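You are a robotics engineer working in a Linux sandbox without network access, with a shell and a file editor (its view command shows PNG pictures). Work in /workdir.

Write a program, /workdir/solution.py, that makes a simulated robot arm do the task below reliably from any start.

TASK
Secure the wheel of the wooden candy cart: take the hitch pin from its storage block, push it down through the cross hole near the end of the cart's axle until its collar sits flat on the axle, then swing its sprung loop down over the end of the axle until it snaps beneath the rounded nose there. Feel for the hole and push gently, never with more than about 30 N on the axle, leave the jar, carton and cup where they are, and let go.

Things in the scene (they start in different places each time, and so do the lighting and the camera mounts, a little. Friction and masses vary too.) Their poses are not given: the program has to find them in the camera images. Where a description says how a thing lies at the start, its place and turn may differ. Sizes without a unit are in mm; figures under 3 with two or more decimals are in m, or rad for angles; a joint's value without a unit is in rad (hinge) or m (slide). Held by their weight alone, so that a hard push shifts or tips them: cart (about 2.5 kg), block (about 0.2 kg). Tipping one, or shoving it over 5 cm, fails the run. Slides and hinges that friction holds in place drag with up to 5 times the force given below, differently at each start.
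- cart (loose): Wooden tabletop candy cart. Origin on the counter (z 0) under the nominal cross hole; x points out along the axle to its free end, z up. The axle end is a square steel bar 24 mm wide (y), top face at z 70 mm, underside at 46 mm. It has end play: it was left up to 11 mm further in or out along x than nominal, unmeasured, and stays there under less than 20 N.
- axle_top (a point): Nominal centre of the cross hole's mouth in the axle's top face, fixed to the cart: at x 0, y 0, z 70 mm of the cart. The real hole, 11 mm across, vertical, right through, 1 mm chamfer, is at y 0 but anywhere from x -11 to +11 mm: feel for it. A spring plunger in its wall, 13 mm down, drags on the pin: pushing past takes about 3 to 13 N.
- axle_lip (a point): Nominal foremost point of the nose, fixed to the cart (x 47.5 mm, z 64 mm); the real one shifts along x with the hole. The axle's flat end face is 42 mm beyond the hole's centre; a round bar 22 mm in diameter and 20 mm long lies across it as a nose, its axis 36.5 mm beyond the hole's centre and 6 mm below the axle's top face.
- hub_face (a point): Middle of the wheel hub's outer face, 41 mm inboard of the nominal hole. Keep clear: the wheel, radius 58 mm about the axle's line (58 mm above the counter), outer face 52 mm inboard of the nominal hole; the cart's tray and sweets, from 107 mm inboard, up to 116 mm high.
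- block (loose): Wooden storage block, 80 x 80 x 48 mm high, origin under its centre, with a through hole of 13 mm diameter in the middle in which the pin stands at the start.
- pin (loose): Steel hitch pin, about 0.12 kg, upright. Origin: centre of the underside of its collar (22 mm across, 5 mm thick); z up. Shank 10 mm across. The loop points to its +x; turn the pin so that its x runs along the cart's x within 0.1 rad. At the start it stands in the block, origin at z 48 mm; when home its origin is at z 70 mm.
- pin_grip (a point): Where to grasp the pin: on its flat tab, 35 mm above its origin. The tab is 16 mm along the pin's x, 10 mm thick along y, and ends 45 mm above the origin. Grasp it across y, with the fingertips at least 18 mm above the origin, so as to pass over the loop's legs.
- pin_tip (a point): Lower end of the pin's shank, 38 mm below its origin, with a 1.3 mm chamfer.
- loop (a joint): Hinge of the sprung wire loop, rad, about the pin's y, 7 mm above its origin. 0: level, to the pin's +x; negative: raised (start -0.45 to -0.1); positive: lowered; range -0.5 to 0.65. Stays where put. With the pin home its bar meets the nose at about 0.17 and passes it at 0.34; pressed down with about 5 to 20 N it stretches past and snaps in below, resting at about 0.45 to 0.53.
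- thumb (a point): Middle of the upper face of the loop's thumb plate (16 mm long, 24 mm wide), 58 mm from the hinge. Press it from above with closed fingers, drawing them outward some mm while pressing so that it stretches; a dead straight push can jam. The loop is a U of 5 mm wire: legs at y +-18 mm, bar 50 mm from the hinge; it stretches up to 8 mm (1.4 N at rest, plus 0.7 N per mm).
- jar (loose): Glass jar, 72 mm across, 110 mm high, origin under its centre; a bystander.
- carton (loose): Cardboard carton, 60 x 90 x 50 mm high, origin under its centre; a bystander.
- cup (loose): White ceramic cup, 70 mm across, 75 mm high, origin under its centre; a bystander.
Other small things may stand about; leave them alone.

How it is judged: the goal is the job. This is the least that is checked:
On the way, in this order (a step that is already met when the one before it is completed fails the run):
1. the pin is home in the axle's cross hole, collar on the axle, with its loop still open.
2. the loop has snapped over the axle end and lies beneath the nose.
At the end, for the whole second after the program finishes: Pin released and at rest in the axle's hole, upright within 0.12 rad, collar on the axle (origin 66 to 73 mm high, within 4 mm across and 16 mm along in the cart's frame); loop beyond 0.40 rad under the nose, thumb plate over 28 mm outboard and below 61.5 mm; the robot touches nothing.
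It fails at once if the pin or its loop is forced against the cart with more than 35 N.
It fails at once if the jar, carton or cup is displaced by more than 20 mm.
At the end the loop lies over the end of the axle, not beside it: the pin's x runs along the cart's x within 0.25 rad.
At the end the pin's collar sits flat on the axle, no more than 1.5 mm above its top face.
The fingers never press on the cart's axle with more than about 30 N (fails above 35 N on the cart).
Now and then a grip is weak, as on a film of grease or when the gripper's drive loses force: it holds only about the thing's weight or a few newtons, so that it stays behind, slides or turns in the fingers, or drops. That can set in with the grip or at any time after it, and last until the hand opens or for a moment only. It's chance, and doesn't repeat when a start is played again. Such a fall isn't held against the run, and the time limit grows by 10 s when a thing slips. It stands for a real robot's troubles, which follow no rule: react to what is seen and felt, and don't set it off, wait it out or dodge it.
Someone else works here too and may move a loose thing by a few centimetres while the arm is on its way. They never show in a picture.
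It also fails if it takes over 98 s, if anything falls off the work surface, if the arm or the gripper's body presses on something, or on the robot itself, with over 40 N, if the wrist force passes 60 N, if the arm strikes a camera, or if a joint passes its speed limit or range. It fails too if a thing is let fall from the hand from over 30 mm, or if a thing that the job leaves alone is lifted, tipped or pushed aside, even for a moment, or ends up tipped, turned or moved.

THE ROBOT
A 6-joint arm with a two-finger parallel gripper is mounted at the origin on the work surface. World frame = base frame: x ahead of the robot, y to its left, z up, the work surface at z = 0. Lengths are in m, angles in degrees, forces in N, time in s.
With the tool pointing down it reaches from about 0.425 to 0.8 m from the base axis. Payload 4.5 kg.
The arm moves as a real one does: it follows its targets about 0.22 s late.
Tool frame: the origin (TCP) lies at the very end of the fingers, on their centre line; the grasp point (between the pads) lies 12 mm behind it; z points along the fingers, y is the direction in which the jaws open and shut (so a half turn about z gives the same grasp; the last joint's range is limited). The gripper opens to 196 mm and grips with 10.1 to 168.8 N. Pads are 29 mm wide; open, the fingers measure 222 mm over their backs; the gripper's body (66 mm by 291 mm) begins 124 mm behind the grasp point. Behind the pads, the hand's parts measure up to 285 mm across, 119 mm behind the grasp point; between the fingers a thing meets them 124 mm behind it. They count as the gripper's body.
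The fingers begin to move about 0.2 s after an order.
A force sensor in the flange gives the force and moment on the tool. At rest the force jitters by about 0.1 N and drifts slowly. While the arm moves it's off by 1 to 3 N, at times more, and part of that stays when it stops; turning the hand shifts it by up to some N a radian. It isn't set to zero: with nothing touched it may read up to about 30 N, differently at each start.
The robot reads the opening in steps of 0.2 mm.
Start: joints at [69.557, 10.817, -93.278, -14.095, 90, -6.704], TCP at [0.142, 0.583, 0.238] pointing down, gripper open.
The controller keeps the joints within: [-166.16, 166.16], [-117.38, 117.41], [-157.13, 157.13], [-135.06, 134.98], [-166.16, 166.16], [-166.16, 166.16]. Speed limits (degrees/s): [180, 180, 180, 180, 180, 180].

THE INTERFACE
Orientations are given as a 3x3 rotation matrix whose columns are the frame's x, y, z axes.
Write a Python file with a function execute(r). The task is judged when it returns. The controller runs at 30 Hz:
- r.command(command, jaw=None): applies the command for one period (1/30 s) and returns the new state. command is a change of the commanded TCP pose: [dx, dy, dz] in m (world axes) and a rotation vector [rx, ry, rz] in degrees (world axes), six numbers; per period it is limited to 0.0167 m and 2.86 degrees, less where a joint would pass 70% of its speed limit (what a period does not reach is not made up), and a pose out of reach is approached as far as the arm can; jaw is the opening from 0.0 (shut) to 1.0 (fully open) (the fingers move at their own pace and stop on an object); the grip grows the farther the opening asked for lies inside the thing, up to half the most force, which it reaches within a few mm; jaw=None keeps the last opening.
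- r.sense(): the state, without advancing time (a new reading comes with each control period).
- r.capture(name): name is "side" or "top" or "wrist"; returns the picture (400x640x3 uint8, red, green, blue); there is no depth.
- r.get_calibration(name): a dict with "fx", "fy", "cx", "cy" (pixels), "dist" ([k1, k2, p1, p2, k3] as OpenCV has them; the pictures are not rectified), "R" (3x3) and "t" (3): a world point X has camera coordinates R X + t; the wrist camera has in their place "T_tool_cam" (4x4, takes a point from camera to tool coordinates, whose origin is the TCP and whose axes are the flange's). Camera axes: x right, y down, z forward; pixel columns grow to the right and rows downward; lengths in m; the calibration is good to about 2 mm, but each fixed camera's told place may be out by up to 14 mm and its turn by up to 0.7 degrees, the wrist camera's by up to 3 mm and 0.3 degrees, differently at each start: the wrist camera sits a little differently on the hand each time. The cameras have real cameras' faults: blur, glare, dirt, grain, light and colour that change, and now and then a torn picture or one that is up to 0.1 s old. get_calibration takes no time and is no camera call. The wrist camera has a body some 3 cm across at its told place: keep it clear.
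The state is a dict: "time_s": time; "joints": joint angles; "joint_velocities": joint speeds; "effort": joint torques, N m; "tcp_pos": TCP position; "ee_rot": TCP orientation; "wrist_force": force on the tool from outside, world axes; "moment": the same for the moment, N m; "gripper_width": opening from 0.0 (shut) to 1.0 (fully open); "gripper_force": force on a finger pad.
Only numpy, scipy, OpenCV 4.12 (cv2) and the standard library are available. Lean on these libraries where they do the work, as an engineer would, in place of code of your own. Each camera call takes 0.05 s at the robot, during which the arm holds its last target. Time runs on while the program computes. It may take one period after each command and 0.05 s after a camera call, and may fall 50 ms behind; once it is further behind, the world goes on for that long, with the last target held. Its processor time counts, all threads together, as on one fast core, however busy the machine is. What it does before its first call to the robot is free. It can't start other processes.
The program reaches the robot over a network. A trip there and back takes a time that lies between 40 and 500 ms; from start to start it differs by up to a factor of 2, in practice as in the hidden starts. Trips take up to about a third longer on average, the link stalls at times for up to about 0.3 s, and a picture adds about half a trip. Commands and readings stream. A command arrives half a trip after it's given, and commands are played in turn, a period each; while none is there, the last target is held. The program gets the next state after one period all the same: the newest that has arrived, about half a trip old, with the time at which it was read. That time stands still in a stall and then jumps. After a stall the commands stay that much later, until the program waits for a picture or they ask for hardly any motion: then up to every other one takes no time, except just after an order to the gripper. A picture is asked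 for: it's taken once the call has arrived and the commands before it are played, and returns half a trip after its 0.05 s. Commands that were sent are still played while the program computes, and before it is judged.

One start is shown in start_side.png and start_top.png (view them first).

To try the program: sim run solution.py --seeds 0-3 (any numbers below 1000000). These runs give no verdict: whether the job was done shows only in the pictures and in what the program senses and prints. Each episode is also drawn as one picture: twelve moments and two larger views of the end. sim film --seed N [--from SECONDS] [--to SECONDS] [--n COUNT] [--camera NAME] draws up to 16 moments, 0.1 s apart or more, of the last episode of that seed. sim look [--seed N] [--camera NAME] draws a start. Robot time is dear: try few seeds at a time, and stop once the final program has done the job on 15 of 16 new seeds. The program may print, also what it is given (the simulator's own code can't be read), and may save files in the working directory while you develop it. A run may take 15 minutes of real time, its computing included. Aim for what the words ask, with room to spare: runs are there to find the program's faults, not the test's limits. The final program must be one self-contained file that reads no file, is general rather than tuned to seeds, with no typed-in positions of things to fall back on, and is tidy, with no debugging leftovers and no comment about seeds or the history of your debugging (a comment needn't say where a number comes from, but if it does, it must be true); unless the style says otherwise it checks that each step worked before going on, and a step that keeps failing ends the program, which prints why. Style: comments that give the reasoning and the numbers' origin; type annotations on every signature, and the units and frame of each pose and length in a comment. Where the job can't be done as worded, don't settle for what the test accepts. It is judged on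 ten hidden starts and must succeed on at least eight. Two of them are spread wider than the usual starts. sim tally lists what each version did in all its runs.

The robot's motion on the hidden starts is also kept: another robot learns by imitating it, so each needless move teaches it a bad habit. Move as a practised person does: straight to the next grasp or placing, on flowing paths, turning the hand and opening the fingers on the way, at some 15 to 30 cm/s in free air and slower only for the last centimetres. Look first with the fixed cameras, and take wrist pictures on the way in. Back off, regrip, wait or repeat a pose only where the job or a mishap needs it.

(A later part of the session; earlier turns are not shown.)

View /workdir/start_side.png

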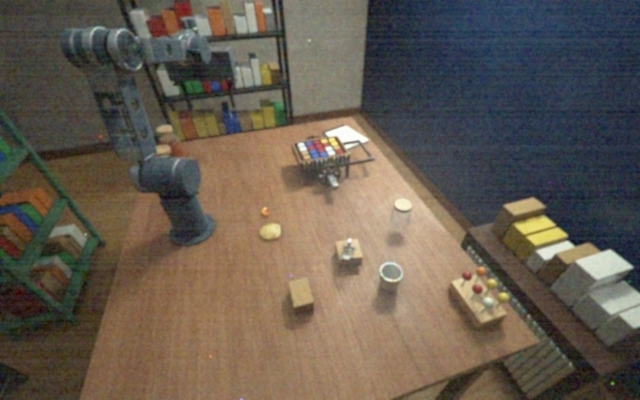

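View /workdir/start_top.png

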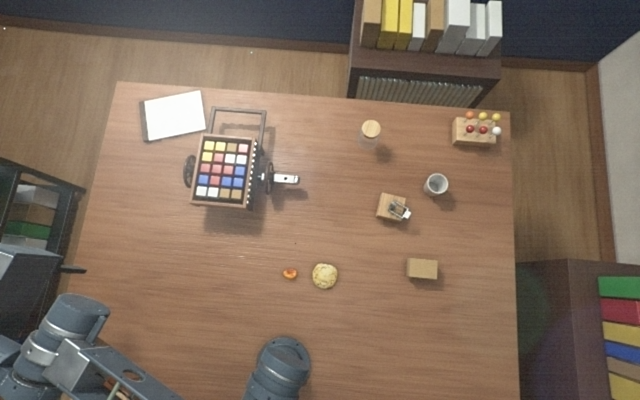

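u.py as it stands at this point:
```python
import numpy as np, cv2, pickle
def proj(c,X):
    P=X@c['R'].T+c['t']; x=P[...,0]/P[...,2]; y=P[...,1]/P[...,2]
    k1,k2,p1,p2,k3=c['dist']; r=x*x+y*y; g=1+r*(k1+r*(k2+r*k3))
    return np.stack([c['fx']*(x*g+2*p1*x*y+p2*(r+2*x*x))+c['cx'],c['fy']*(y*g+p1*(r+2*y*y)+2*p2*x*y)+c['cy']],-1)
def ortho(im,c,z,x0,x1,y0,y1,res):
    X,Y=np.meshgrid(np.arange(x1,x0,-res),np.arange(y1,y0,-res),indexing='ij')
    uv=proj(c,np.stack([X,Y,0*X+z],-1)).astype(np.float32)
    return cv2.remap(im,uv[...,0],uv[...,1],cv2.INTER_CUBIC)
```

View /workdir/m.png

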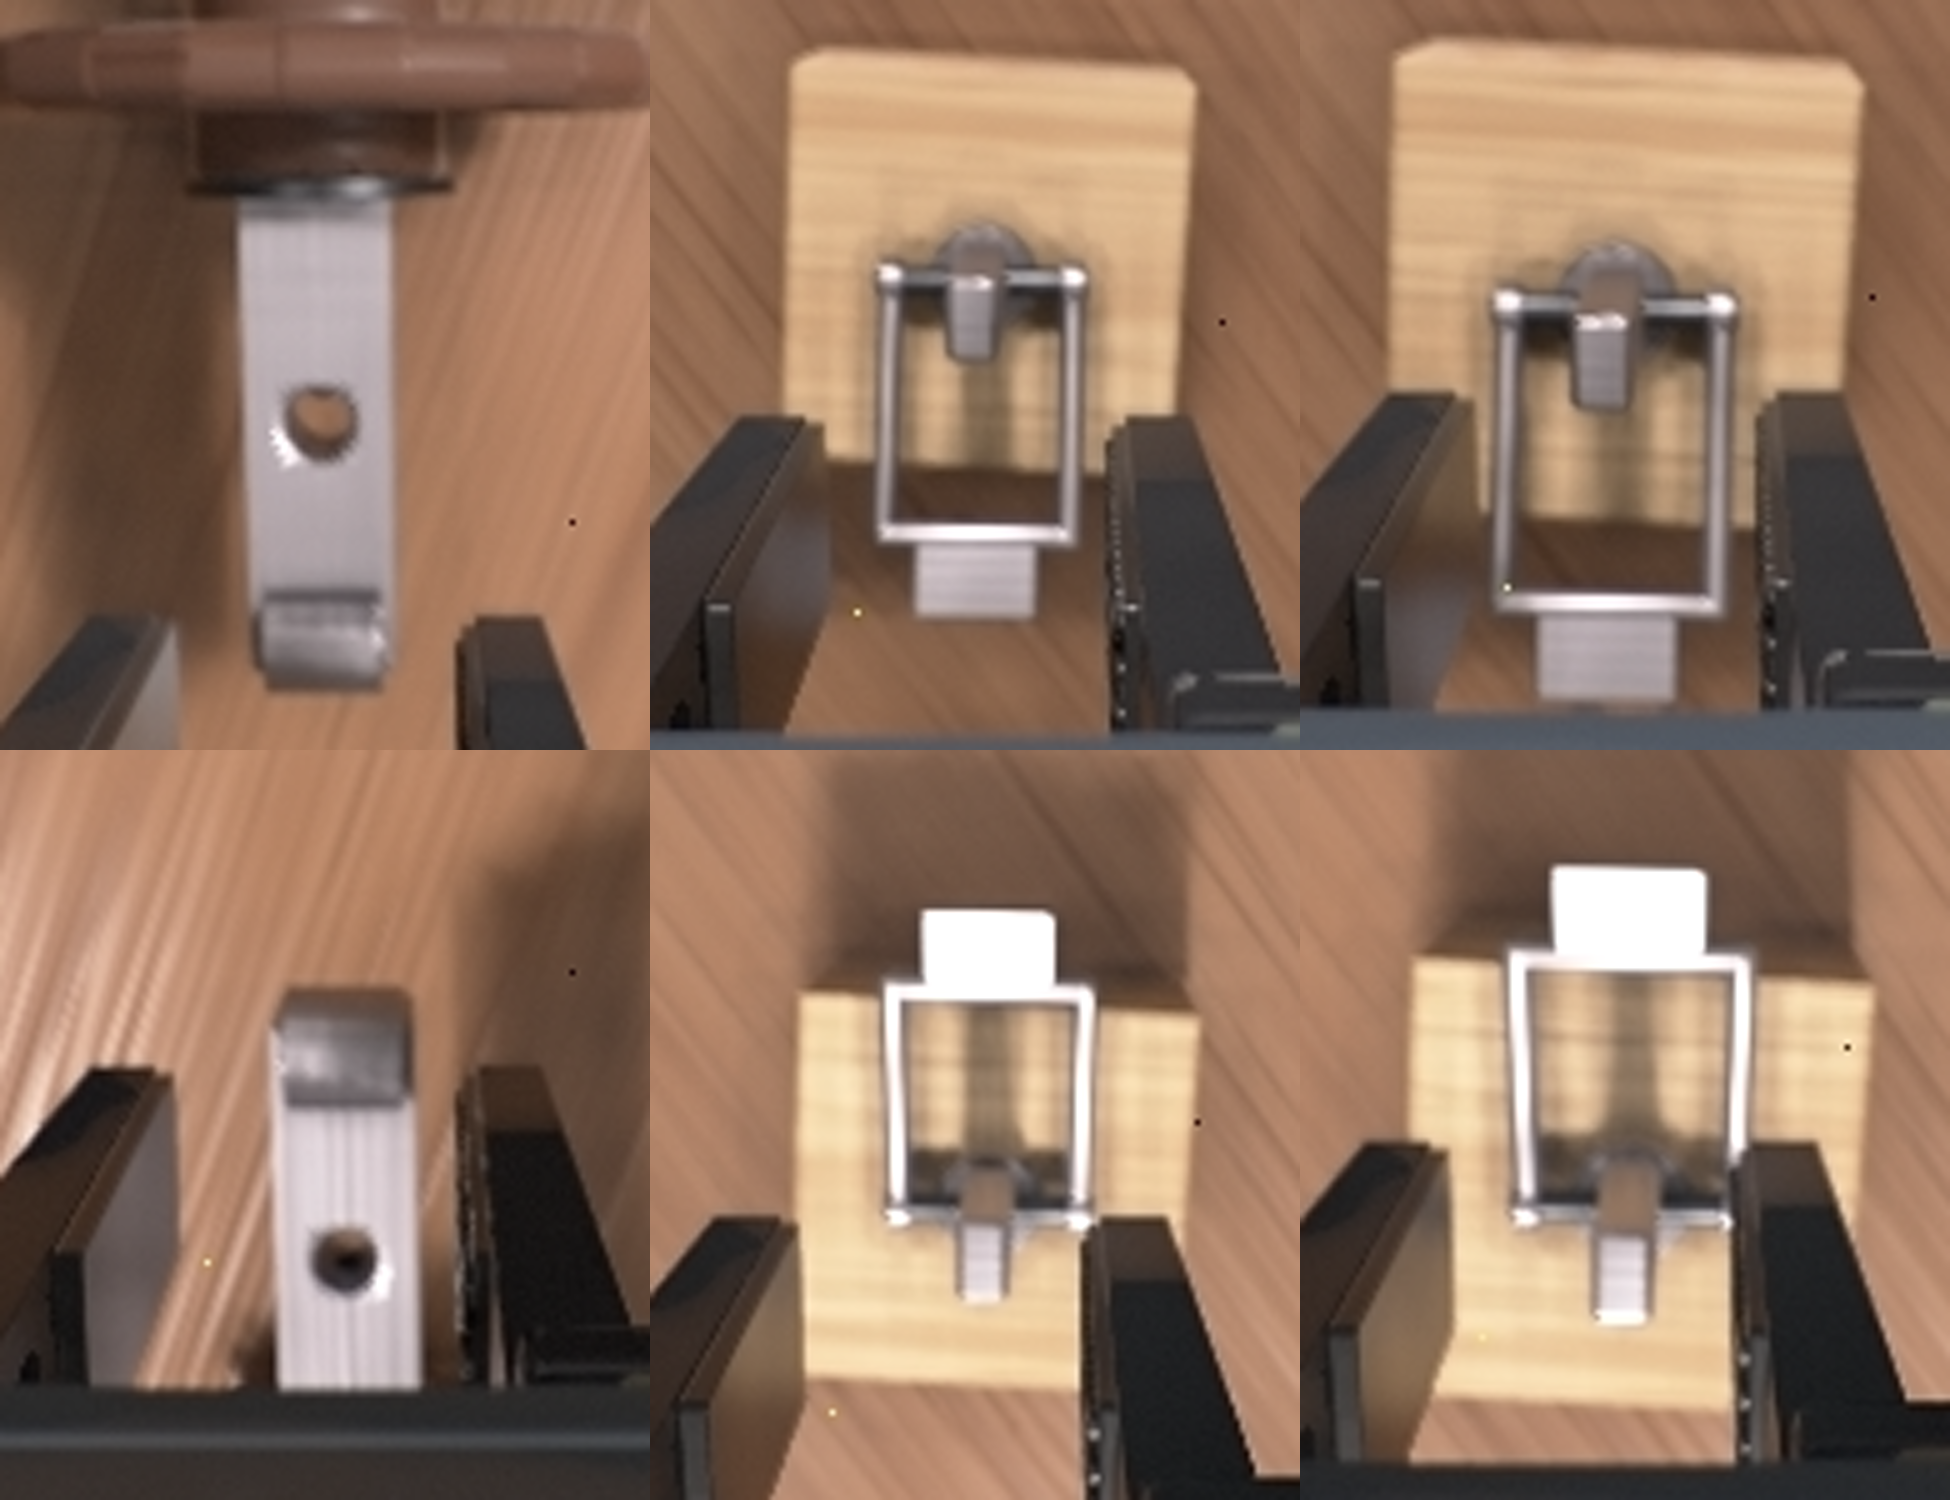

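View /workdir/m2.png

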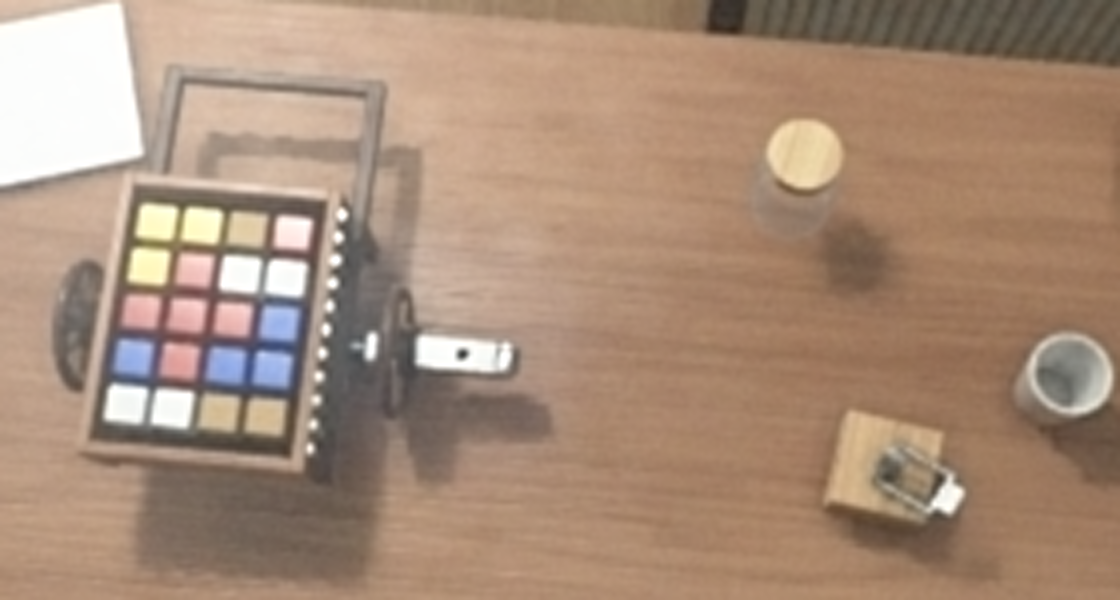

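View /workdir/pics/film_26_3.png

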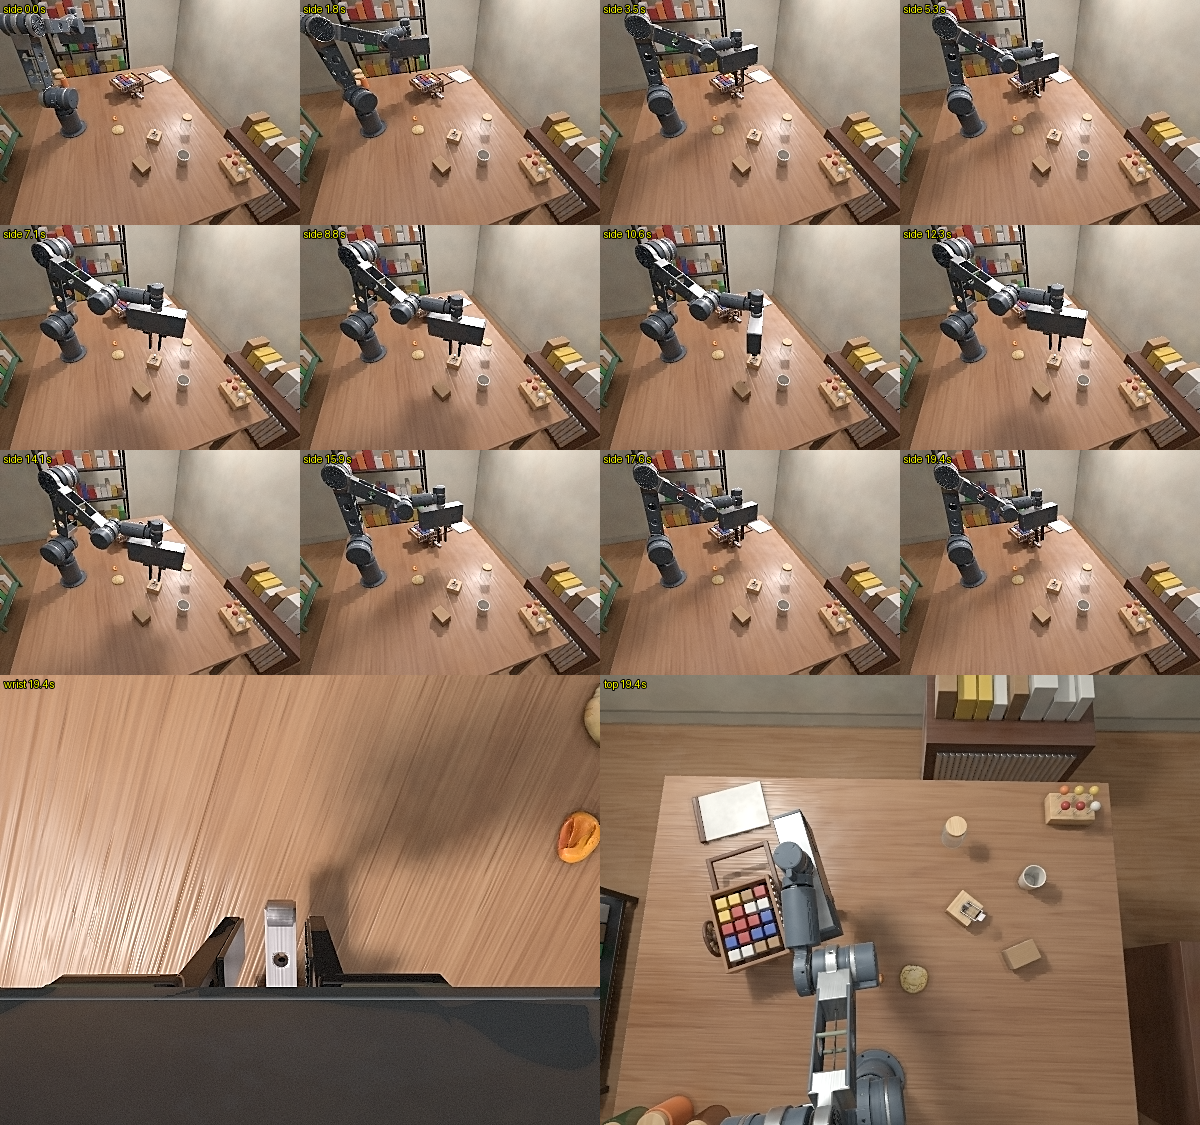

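```bash
cd /workdir; cat > t1.py <<'E'
from u import *
import time
def feats(im):
    f=cv2.GaussianBlur(im.astype(np.float32),(0,0),0.7)+12
    l=np.log(f)
    return np.dstack([l.mean(2),l[...,2]-l[...,0],l[...,1]-(l[...,0]+l[...,2])/2])
T=[]
for s in [0,3,6,8,9,11,13,14]:
    im,c=pickle.load(open(f'd/fx{s}.pkl','rb'))['top']
    o=ortho(feats(im),c,0.05,0.25,0.9,-0.65,0.6,0.0025)
    o-=np.median(o,(0,1))
    T.append(np.hstack([np.clip(128+o[...,k]*g,0,255) for k,g in enumerate((120,250,600))]))
cv2.imwrite('m.png',np.vstack(T).astype(np.uint8))
P=pickle.load(open('d/w3.pkl','rb'))
T=[]
for i in (0,1,2,3):
    o=feats(P[i][0]);o-=np.median(o[:280],(0,1));o=o[120:290,210:400]
    T.append(np.hstack([np.clip(128+o[...,k]*g,0,255) for k,g in enumerate((120,250,600))]))
cv2.imwrite('m2.png',cv2.resize(np.vstack(T).astype(np.uint8),None,fx=2,fy=2))
E
python3 t1.py
```

View /workdir/m.png

View /workdir/m2.png

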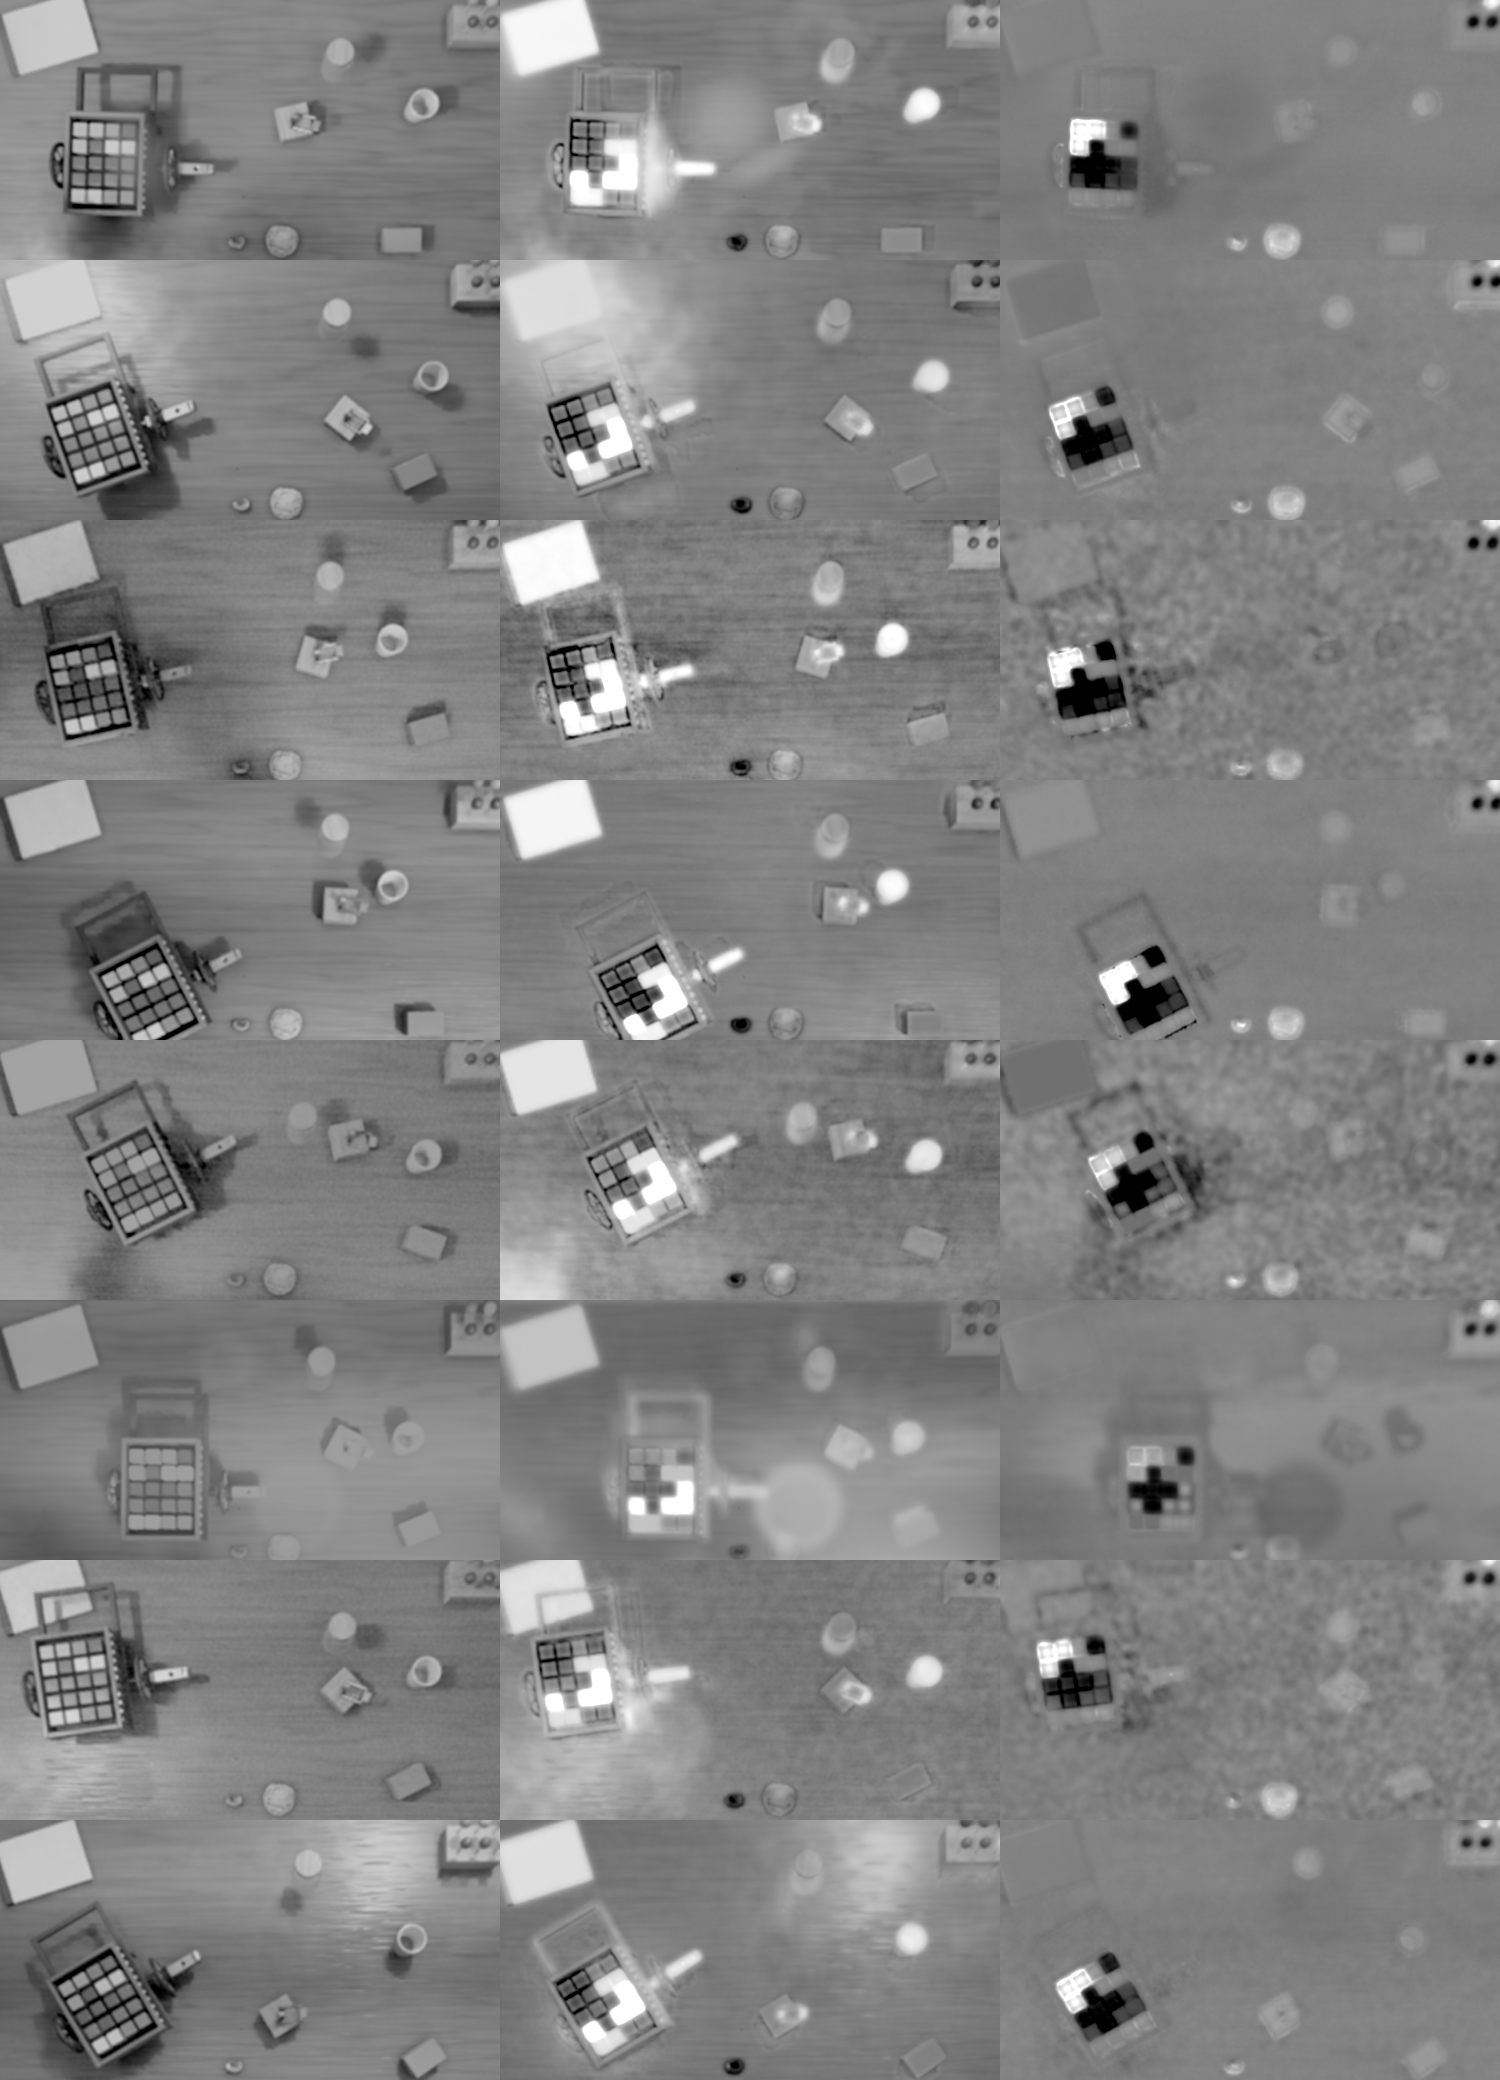

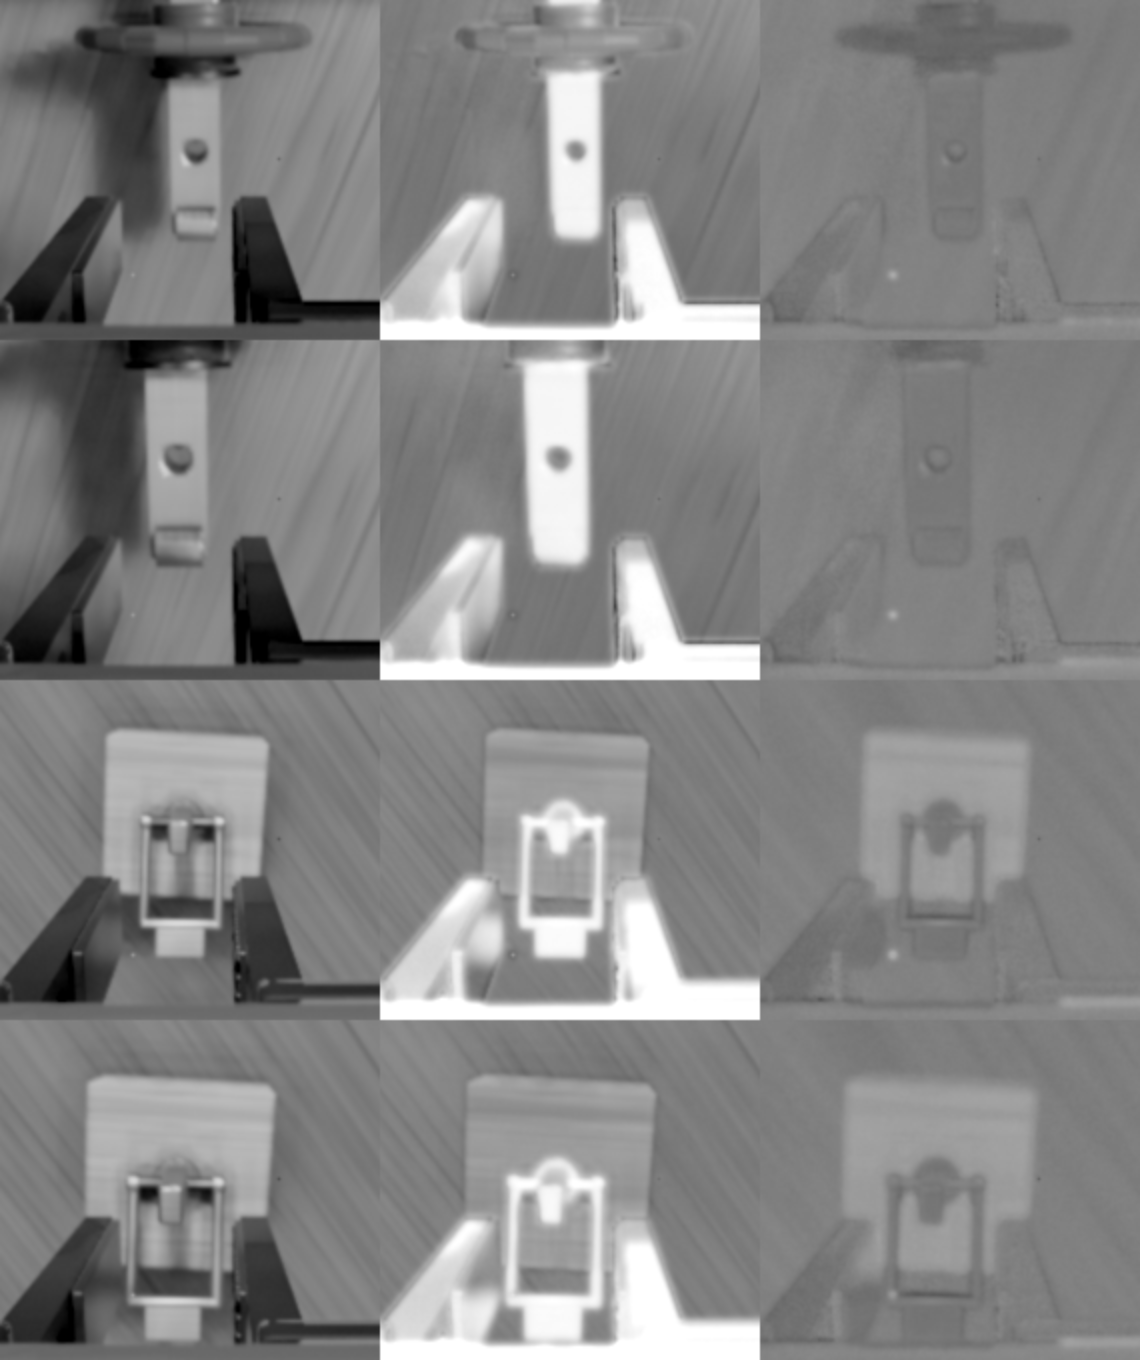

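```bash
cd /workdir; cat > p_head.py <<'E'
"""Secure the candy cart's wheel: fetch the hitch pin, seat it in the axle, snap its loop shut.

Units are m, rad, N and s unless a name or comment says otherwise. Frames:
  world  the robot's base; the counter is z = 0.
  tool   origin at the fingertips (TCP), z along the fingers, y across the jaws.
  pin    origin under the collar, z up, x towards the loop.
  axle   origin at the mouth of the real cross hole, z up, x towards the nose.
The hand points down with its x opposite to the pin's x. That puts the wrist camera on the
cart's side, where it sees the hole ahead of the held pin and, later, the loop it presses.
"""
from __future__ import annotations

from collections.abc import Callable, Sequence
from dataclasses import dataclass
from itertools import product
from typing import Any

import cv2
import numpy as np
from scipy.optimize import least_squares
from scipy.spatial.transform import Rotation

Array = np.ndarray
MM = 1e-3
UP = np.array([0.0, 0.0, 1.0])

# Sizes from the task sheet, m.
AXLE_TOP = 70 * MM       # world z of the hole's mouth
BLOCK_TOP = 48 * MM      # world z of the stored pin's origin
SHANK = 38 * MM          # pin origin to tip
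TAB_TOP = 45 * MM        # pin origin to the top of the tab
HINGE = 7 * MM           # pin origin to the loop's hinge
PAD_HALF = 14.5 * MM     # half a finger's width, tool x
JAW_SPAN = 196 * MM      # full opening


class Failure(Exception):
    """A step that cannot be completed; the message says why."""


def heading(yaw: float) -> Array:
    """Level unit vector at `yaw` from world x."""
    return np.array([np.cos(yaw), np.sin(yaw), 0.0])


def wrap(angle: float) -> float:
    """The same angle within +-pi."""
    return (angle + np.pi) % (2 * np.pi) - np.pi


def turn(axis: int, angle: float) -> Array:
    """Rotation matrix about coordinate axis 0, 1 or 2."""
    return cv2.Rodrigues(np.eye(3)[axis] * float(angle))[0]

E
cat > p_vis.py <<'E'

# ---------------------------------------------------------------- shapes
# A shape is a list of convex solids, each given by its corner points (n x 3, m).
Shape = list[Array]


def box(x: Sequence[float], y: Sequence[float], z: Sequence[float]) -> Array:
    """Corners (m) of a box whose extents are given in mm."""
    return np.array(list(product(x, y, z)), float) * MM


def rod(axis: int, centre: Sequence[float], radius: float, length: float) -> Array:
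    """Rim points (m) of a cylinder along a coordinate axis; the arguments are in mm."""
    a = np.linspace(0, 2 * np.pi, 20, endpoint=False)
    ends = [np.column_stack([np.full_like(a, s * length / 2), radius * np.cos(a), radius * np.sin(a)])
            for s in (-1, 1)]
    return (np.roll(np.vstack(ends), axis, axis=1) + centre) * MM


def place(shape: Shape, pos: Array, rot: Array) -> Shape:
    """The shape turned by `rot` and moved to `pos`."""
    return [solid @ rot.T + pos for solid in shape]


# Pin frame: collar, tab and hinge rod (the rod's size is read off wrist pictures).
PIN_HEAD = [rod(2, (0, 0, 2.5), 11, 5), box((-8, 8), (-5, 5), (5, 45)), rod(1, (0, 0, 7), 3, 43)]
PIN_SHANK = [rod(2, (0, 0, -18.35), 5, 36.7), rod(2, (0, 0, -19), 3.7, 38)]
# About the hinge, loop level: two legs, bar and thumb plate.
LOOP = [rod(0, (25, 18, 0), 2.5, 50), rod(0, (25, -18, 0), 2.5, 50), rod(1, (50, 0, 0), 2.5, 41),
        box((50, 66), (-12, 12), (-1.5, 1.5))]
# Axle frame: the bar from the hub (41 mm inboard when nominal) to its end face, and the nose.
AXLE = [box((-41, 42), (-12, 12), (-24, 0)), rod(1, (36.5, 0, -6), 11, 20)]
HOLE = [rod(2, (0, 0, 0), 6, 0)]
BLOCK_FACE = [box((-40, 40), (-40, 40), (0,))]


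def pin_shape(loop: float) -> Shape:
    """The pin above its origin (pin frame), with the loop at the given hinge angle."""
    return PIN_HEAD + place(LOOP, HINGE * UP, turn(1, loop))


def finger_shape(opening: float) -> Shape:
    """Both fingers (tool frame) at the given opening; their taper is read off wrist pictures."""
    tip = box((-14.5, 14.5), (0, 9), (0,))
    root = box((-14.5, 14.5), (0, 26), (-110,))
    finger = np.vstack([tip, root]) + [0, opening / 2, 0]
    return [finger, finger * [1, -1, 1]]


# Tool frame: the gripper's body with the finger rails under it, widened by a few mm.
BODY = [box((-200, 38), (-150, 150), (-180, -126))]


# ---------------------------------------------------------------- pictures
@dataclass
class Picture:
    """A camera image with its camera's pose in the world."""
    image: Array     # RGB
    lens: dict       # intrinsics as the robot tells them
    rot: Array       # camera axes in the world
    eye: Array       # camera centre, world
    hand: Shape      # world-frame parts of the robot that block the view

    def pixels(self, points: Array) -> Array:
        """Image positions (..., 2) of world points (..., 3)."""
        p = (points - self.eye) @ self.rot
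        x, y = p[..., 0] / p[..., 2], p[..., 1] / p[..., 2]
        k1, k2, p1, p2, k3 = self.lens["dist"]
        rr = x * x + y * y
        gain = 1 + rr * (k1 + rr * (k2 + rr * k3))
        u = x * gain + 2 * p1 * x * y + p2 * (rr + 2 * x * x)
        v = y * gain + 2 * p2 * x * y + p1 * (rr + 2 * y * y)
        return np.stack([self.lens["fx"] * u + self.lens["cx"], self.lens["fy"] * v + self.lens["cy"]], -1)


def edges(image: Array, blur: float) -> Array:
    """Gradient (h, w, 2) of an image smoothed by `blur` cells."""
    smooth = cv2.GaussianBlur(image, (0, 0), blur, borderType=cv2.BORDER_REPLICATE)
    return np.dstack([cv2.Sobel(smooth, cv2.CV_32F, *d, ksize=1, borderType=cv2.BORDER_REPLICATE)
                      for d in ((1, 0), (0, 1))])


def level(field: Array, knee: float) -> Array:
    """Gradients with those above `knee` brought to about 1, so that glare outvotes nothing."""
    return field / np.sqrt((field ** 2).sum(-1, keepdims=True) + np.float32(knee ** 2))


class Plan:
    """A picture redrawn on a level grid through `centre` (world), `cell` m to a pixel."""

    def __init__(self, picture: Picture, centre: Array, yaw: float, half: Sequence[float], cell: float) -> None:
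        self.eye, self.centre, self.cell = picture.eye, centre, cell
        self.axes = turn(2, yaw)[:, :2]
        self.mid = np.round(np.array(half) / cell).astype(int)
        cols, rows = np.meshgrid(*(np.arange(2 * n + 1) for n in self.mid))
        self.points = centre + ((np.dstack([cols, rows]) - self.mid) * cell) @ self.axes.T
        uv = picture.pixels(self.points).astype(np.float32)
        rgb = cv2.remap(picture.image, uv, None, cv2.INTER_LINEAR, borderMode=cv2.BORDER_REPLICATE)
        # Log colours turn light and white balance into offsets; the 12 damps grain in the dark.
        red, green, blue = cv2.split(np.log(rgb.astype(np.float32) + 12))
        self.light = (red + green + blue) / 3
        self.steel = blue - red      # high on grey metal, low on wood, lit or shaded
        self.green = green - (red + blue) / 2
        inside = ((uv >= 0) & (uv < picture.image.shape[1::-1])).all(-1)
        hidden = cv2.dilate(self.draw(picture.hand), np.ones((7, 7), np.uint8)) > 0
        self.seen = (inside & ~hidden).astype(np.float32)[..., None]

    def draw(self, shape: Shape, mid: Array | None = None) -> Array:
        """Silhouette (0 to 1) of a world-frame shape, on the grid or its middle 2 mid + 1 cells."""
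        mid = self.mid if mid is None else mid
        fine = 3  # drawn finer and averaged, so that edges move smoothly
        canvas = np.zeros(fine * (2 * mid[::-1] + 1), np.uint8)
        for solid in shape:
            ray = solid - self.eye
            flat = self.eye + ray * ((self.centre[2] - self.eye[2]) / ray[:, 2:])
            cells = ((flat - self.centre) @ self.axes / self.cell + mid) * fine + (fine - 1) / 2
            cv2.fillConvexPoly(canvas, cv2.convexHull(np.round(cells * 16).astype(np.int32)), 255, shift=4)
        return cv2.resize(canvas, tuple(2 * mid + 1), interpolation=cv2.INTER_AREA).astype(np.float32) / 255


def agreement(field: Array, outline: Array) -> Array:
    """For every placing of a template, the mean of `field` across its outline (-1 to 1)."""
    pad_y, pad_x = (n // 2 for n in outline.shape[:2])
    padded = cv2.copyMakeBorder(field, pad_y, pad_y, pad_x, pad_x, cv2.BORDER_CONSTANT)
    return cv2.matchTemplate(padded, outline, cv2.TM_CCORR) / np.linalg.norm(outline, axis=-1).sum()


@dataclass
class Pose:
    """Where an upright thing stands, and how well its model matched the picture."""
    pos: Array           # origin, world
    yaw: float           # of its x axis, world
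    score: float = 0.0
    loop: float = 0.0    # hinge angle, for the pin only


# ---------------------------------------------------------------- top camera
# The tray's sweets as the top camera shows them: rows along the cart's y, columns along its x.
SWEETS = ("wwtt", "brbb", "rrrb", "yrww", "yytr")
SWEET_RGB = {"w": (235, 235, 235), "t": (170, 135, 90), "b": (75, 100, 195), "r": (190, 70, 70),
             "y": (235, 215, 80)}
SWEET_PITCH = 38.5 * MM
SWEETS_CENTRE = np.array([-195 * MM, 0.0, 110 * MM])   # cart frame, measured in top pictures
# Both searches cover the arm's reach in front of the robot (world, m).
SEARCH_CENTRE, SEARCH_HALF = np.array([0.5, 0.0, 0.0]), (0.38, 0.72)


def find_cart(top: Picture) -> Pose:
    """The nominal hole and the axle's heading, from the pattern of sweets on the tray."""
    plan = Plan(top, SEARCH_CENTRE + SWEETS_CENTRE[2] * UP, 0.0, SEARCH_HALF, 10 * MM)
    colour = np.dstack([plan.steel, 2 * plan.green])
    colour -= np.median(colour, axis=(0, 1))
    red, green, blue = np.log(np.array([[SWEET_RGB[c] for c in row] for row in SWEETS], np.float32) + 12).T
    pattern = np.dstack([(blue - red).T, (2 * green - red - blue).T])
    pattern = cv2.resize(pattern - pattern.mean(axis=(0, 1)), None, fx=4, fy=4, interpolation=cv2.INTER_NEAREST)
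    best = Pose(plan.centre, 0.0, -1.0)
    for yaw in np.radians(np.arange(-180, 180, 5)):
        spin = turn(2, yaw)[:2, :2] * SWEET_PITCH / (4 * plan.cell)
        shift = 12 - spin @ (np.array(pattern.shape[1::-1]) - 1) / 2
        template = cv2.warpAffine(pattern, np.column_stack([spin, shift]), (25, 25))
        _, score, _, (col, row) = cv2.minMaxLoc(cv2.matchTemplate(colour, template, cv2.TM_CCOEFF_NORMED))
        if score > best.score:
            origin = plan.points[row + 12, col + 12] - turn(2, yaw) @ SWEETS_CENTRE
            best = Pose(origin + AXLE_TOP * UP, yaw, score)
    return best


def find_blocks(top: Picture, cart: Pose) -> list[Pose]:
    """Likely poses of the stored pin, best first: a pale 80 mm square with a steel loop on it."""
    plan = Plan(top, SEARCH_CENTRE + BLOCK_TOP * UP, 0.0, SEARCH_HALF, 4 * MM)
    field = level(edges(plan.light + plan.green, 0.7), 0.06) * plan.seen
    outlines = [edges(plan.draw(place(BLOCK_FACE, plan.centre, turn(2, yaw)), np.array([16, 16])), 0.7)
                for yaw in np.radians(np.arange(0, 90, 10))]
    square = np.max([agreement(field, outline) for outline in outlines], axis=0)
    tray = cart.pos + SWEETS_CENTRE[0] * heading(cart.yaw)
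    square[np.linalg.norm((plan.points - tray)[..., :2], axis=-1) < 0.22] = -1
    square[np.linalg.norm(plan.points[..., :2], axis=-1) > 0.85] = -1
    found = []
    for _ in range(4):
        _, score, _, (col, row) = cv2.minMaxLoc(square)
        cv2.circle(square, (col, row), 15, -1, -1)
        near = Plan(top, plan.points[row, col], 0.0, (0.085, 0.085), 3 * MM)
        pin = search(near, lambda pose: near.draw(stored_pin(pose)), np.radians(np.arange(-180, 180, 12)),
                     (-0.28,), 7 * MM, knee=0.1)
        pin.pos = near.centre
        pin.parts = (score, pin.score)
        pin.score += score
        found.append(pin)
    return sorted(found, key=lambda pose: -pose.score)


def stored_pin(pose: Pose) -> Shape:
    """What shows of a pin that stands in a hole, world frame."""
    return place(pin_shape(pose.loop), pose.pos, turn(2, pose.yaw))


def search(plan: Plan, render: Callable[[Pose], Array], yaws: Array, loops: Sequence[float],
           radius: float, knee: float) -> Pose:
    """The pose within `radius` of the plan's centre whose silhouette best outlines the steel."""
    field = level(edges(plan.steel, 0.8), knee) * plan.seen
    too_far = np.linalg.norm(plan.points - plan.centre, axis=-1) > radius
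    best = Pose(plan.centre, 0.0, -1.0)
    for yaw, loop in product(yaws, loops):
        scores = agreement(field, edges(render(Pose(plan.centre, yaw, loop=loop)), 0.8))
        scores[too_far] = -1
        _, score, _, (col, row) = cv2.minMaxLoc(scores)
        if score > best.score:
            best = Pose(plan.points[row, col], yaw, score, loop)
    return best
E
cat p_head.py p_vis.py > vis.py; cat > t2.py <<'E'
from vis import *
import pickle,time,u,glob
cv2.setNumThreads(1)
T=[]
for s in range(24):
    im,c=pickle.load(open(f'd/fx{s}.pkl','rb'))['top']
    p=Picture(im,c,c['R'].T,-c['R'].T@c['t'],[])
    t=time.time(); cart=find_cart(p); t1=time.time(); B=find_blocks(p,cart); t2=time.time()
    print(s,cart.pos[:2].round(3),round(np.degrees(cart.yaw)),round(cart.score,2),'|',B[0].pos[:2].round(3),round(np.degrees(B[0].yaw)),[np.round(b.parts,2).tolist() for b in B[:3]],round(t1-t,2),round(t2-t1,2))
    for q in (cart,B[0]):
        pl=Plan(p,q.pos,q.yaw,(.08,.06),.001); uv=p.pixels(pl.points).astype(np.float32)
        o=cv2.remap(im,uv,None,cv2.INTER_CUBIC)[...,::-1].copy(); cv2.drawMarker(o,(80,60),(0,255,0),0,8); T.append(o)
cv2.imwrite('m.png',np.vstack([np.hstack(T[i:i+8]) for i in range(0,48,8)]))
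E
python3 t2.py
```

View /workdir/m.png

```text
0 [0.48  0.125] -90 0.84 | [ 0.6   -0.132] -108 [[0.84, 0.49], [0.48, 0.25], [0.46, 0.15]] 0.66 1.56
1 [0.552 0.25 ] -55 0.87 | [ 0.38  -0.176] -84 [[0.81, 0.43], [0.49, 0.24], [0.47, 0.18]] 0.84 1.62
2 [0.52  0.095] -90 0.77 | [ 0.468 -0.1  ] -120 [[0.77, 0.42], [0.51, 0.25], [0.54, 0.15]] 0.69 1.68
3 [0.517 0.157] -70 0.81 | [ 0.508 -0.264] -132 [[0.84, 0.42], [0.49, 0.21], [0.48, 0.15]] 0.69 1.59
4 [0.62  0.085] -90 0.83 | [ 0.476 -0.292] -108 [[0.78, 0.35], [0.43, 0.17], [0.44, 0.12]] 0.68 1.52
5 [0.564 0.048] -80 0.87 | [ 0.492 -0.348] -132 [[0.88, 0.36], [0.47, 0.25], [0.51, 0.14]] 0.76 1.65
6 [0.52  0.162] -75 0.8 | [ 0.56  -0.188] -84 [[0.75, 0.59], [0.58, 0.1], [0.44, 0.16]] 0.67 1.5
7 [0.444 0.058] -80 0.81 | [ 0.488 -0.184] -96 [[0.83, 0.36], [0.5, 0.2], [0.5, 0.17]] 0.66 1.56
8 [0.448 0.051] -60 0.84 | [ 0.588 -0.248] -96 [[0.79, 0.46], [0.52, 0.2], [0.55, 0.17]] 0.74 1.58
9 [0.628 0.071] -60 0.81 | [ 0.656 -0.268] -108 [[0.82, 0.45], [0.52, 0.22], [0.51, 0.16]] 0.66 1.49
10 [ 0.537 -0.024] -85 0.8 | [ 0.448 -0.164] -72 [[0.87, 0.44], [0.47, 0.24], [0.54, 0.1]] 0.66 1.55
11 [ 0.42  -0.015] -90 0.83 | [ 0.536 -0.264] -108 [[0.58, 0.15], [0.46, 0.1], [0.44, 0.07]] 0.65 1.49
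12 [0.567 0.066] -85 0.79 | [ 0.42  -0.164] -96 [[0.69, 0.52], [0.64, 0.13], [0.45, 0.24]] 0.65 1.53
13 [0.597 0.196] -85 0.82 | [ 0.576 -0.256] -120 [[0.79, 0.57], [0.46, 0.23], [0.47, 0.16]] 0.67 1.48
14 [0.528 0.151] -60 0.85 | [ 0.412 -0.1  ] -84 [[0.75, 0.43], [0.44, 0.17], [0.41, 0.09]] 0.64 1.45
15 [0.6   0.025] -90 0.82 | [ 0.464 -0.176] -84 [[0.67, 0.5], [0.42, 0.15], [0.4, 0.14]] 0.66 1.52
16 [ 0.604 -0.012] -80 0.85 | [ 0.416 -0.22 ] -48 [[0.65, 0.39], [0.47, 0.14], [0.46, 0.13]] 0.67 1.5
17 [ 0.574 -0.002] -80 0.85 | [ 0.536 -0.252] -60 [[0.85, 0.47], [0.43, 0.25], [0.48, 0.15]] 0.68 1.59
18 [0.61  0.085] -90 0.83 | [ 0.6   -0.192] -72 [[0.74, 0.53], [0.44, 0.27], [0.47, 0.16]] 0.66 1.48
19 [0.45  0.215] -90 0.85 | [ 0.532 -0.172] -108 [[0.69, 0.42], [0.46, 0.24], [0.38, 0.17]] 0.64 1.5
20 [0.557 0.127] -70 0.86 | [ 0.468 -0.332] -72 [[0.79, 0.46], [0.47, 0.22], [0.5, 0.16]] 0.66 1.51
21 [0.51  0.175] -90 0.78 | [ 0.524 -0.236] -96 [[0.76, 0.49], [0.45, 0.18], [0.45, 0.13]] 0.65 1.48
22 [ 0.502 -0.037] -65 0.81 | [ 0.572 -0.16 ] -96 [[0.77, 0.62], [0.57, 0.21], [0.45, 0.14]] 0.65 1.54
23 [0.56  0.025] -90 0.8 | [ 0.556 -0.132] -96 [[0.76, 0.44], [0.48, 0.17], [0.42, 0.21]] 0.66 1.48
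```

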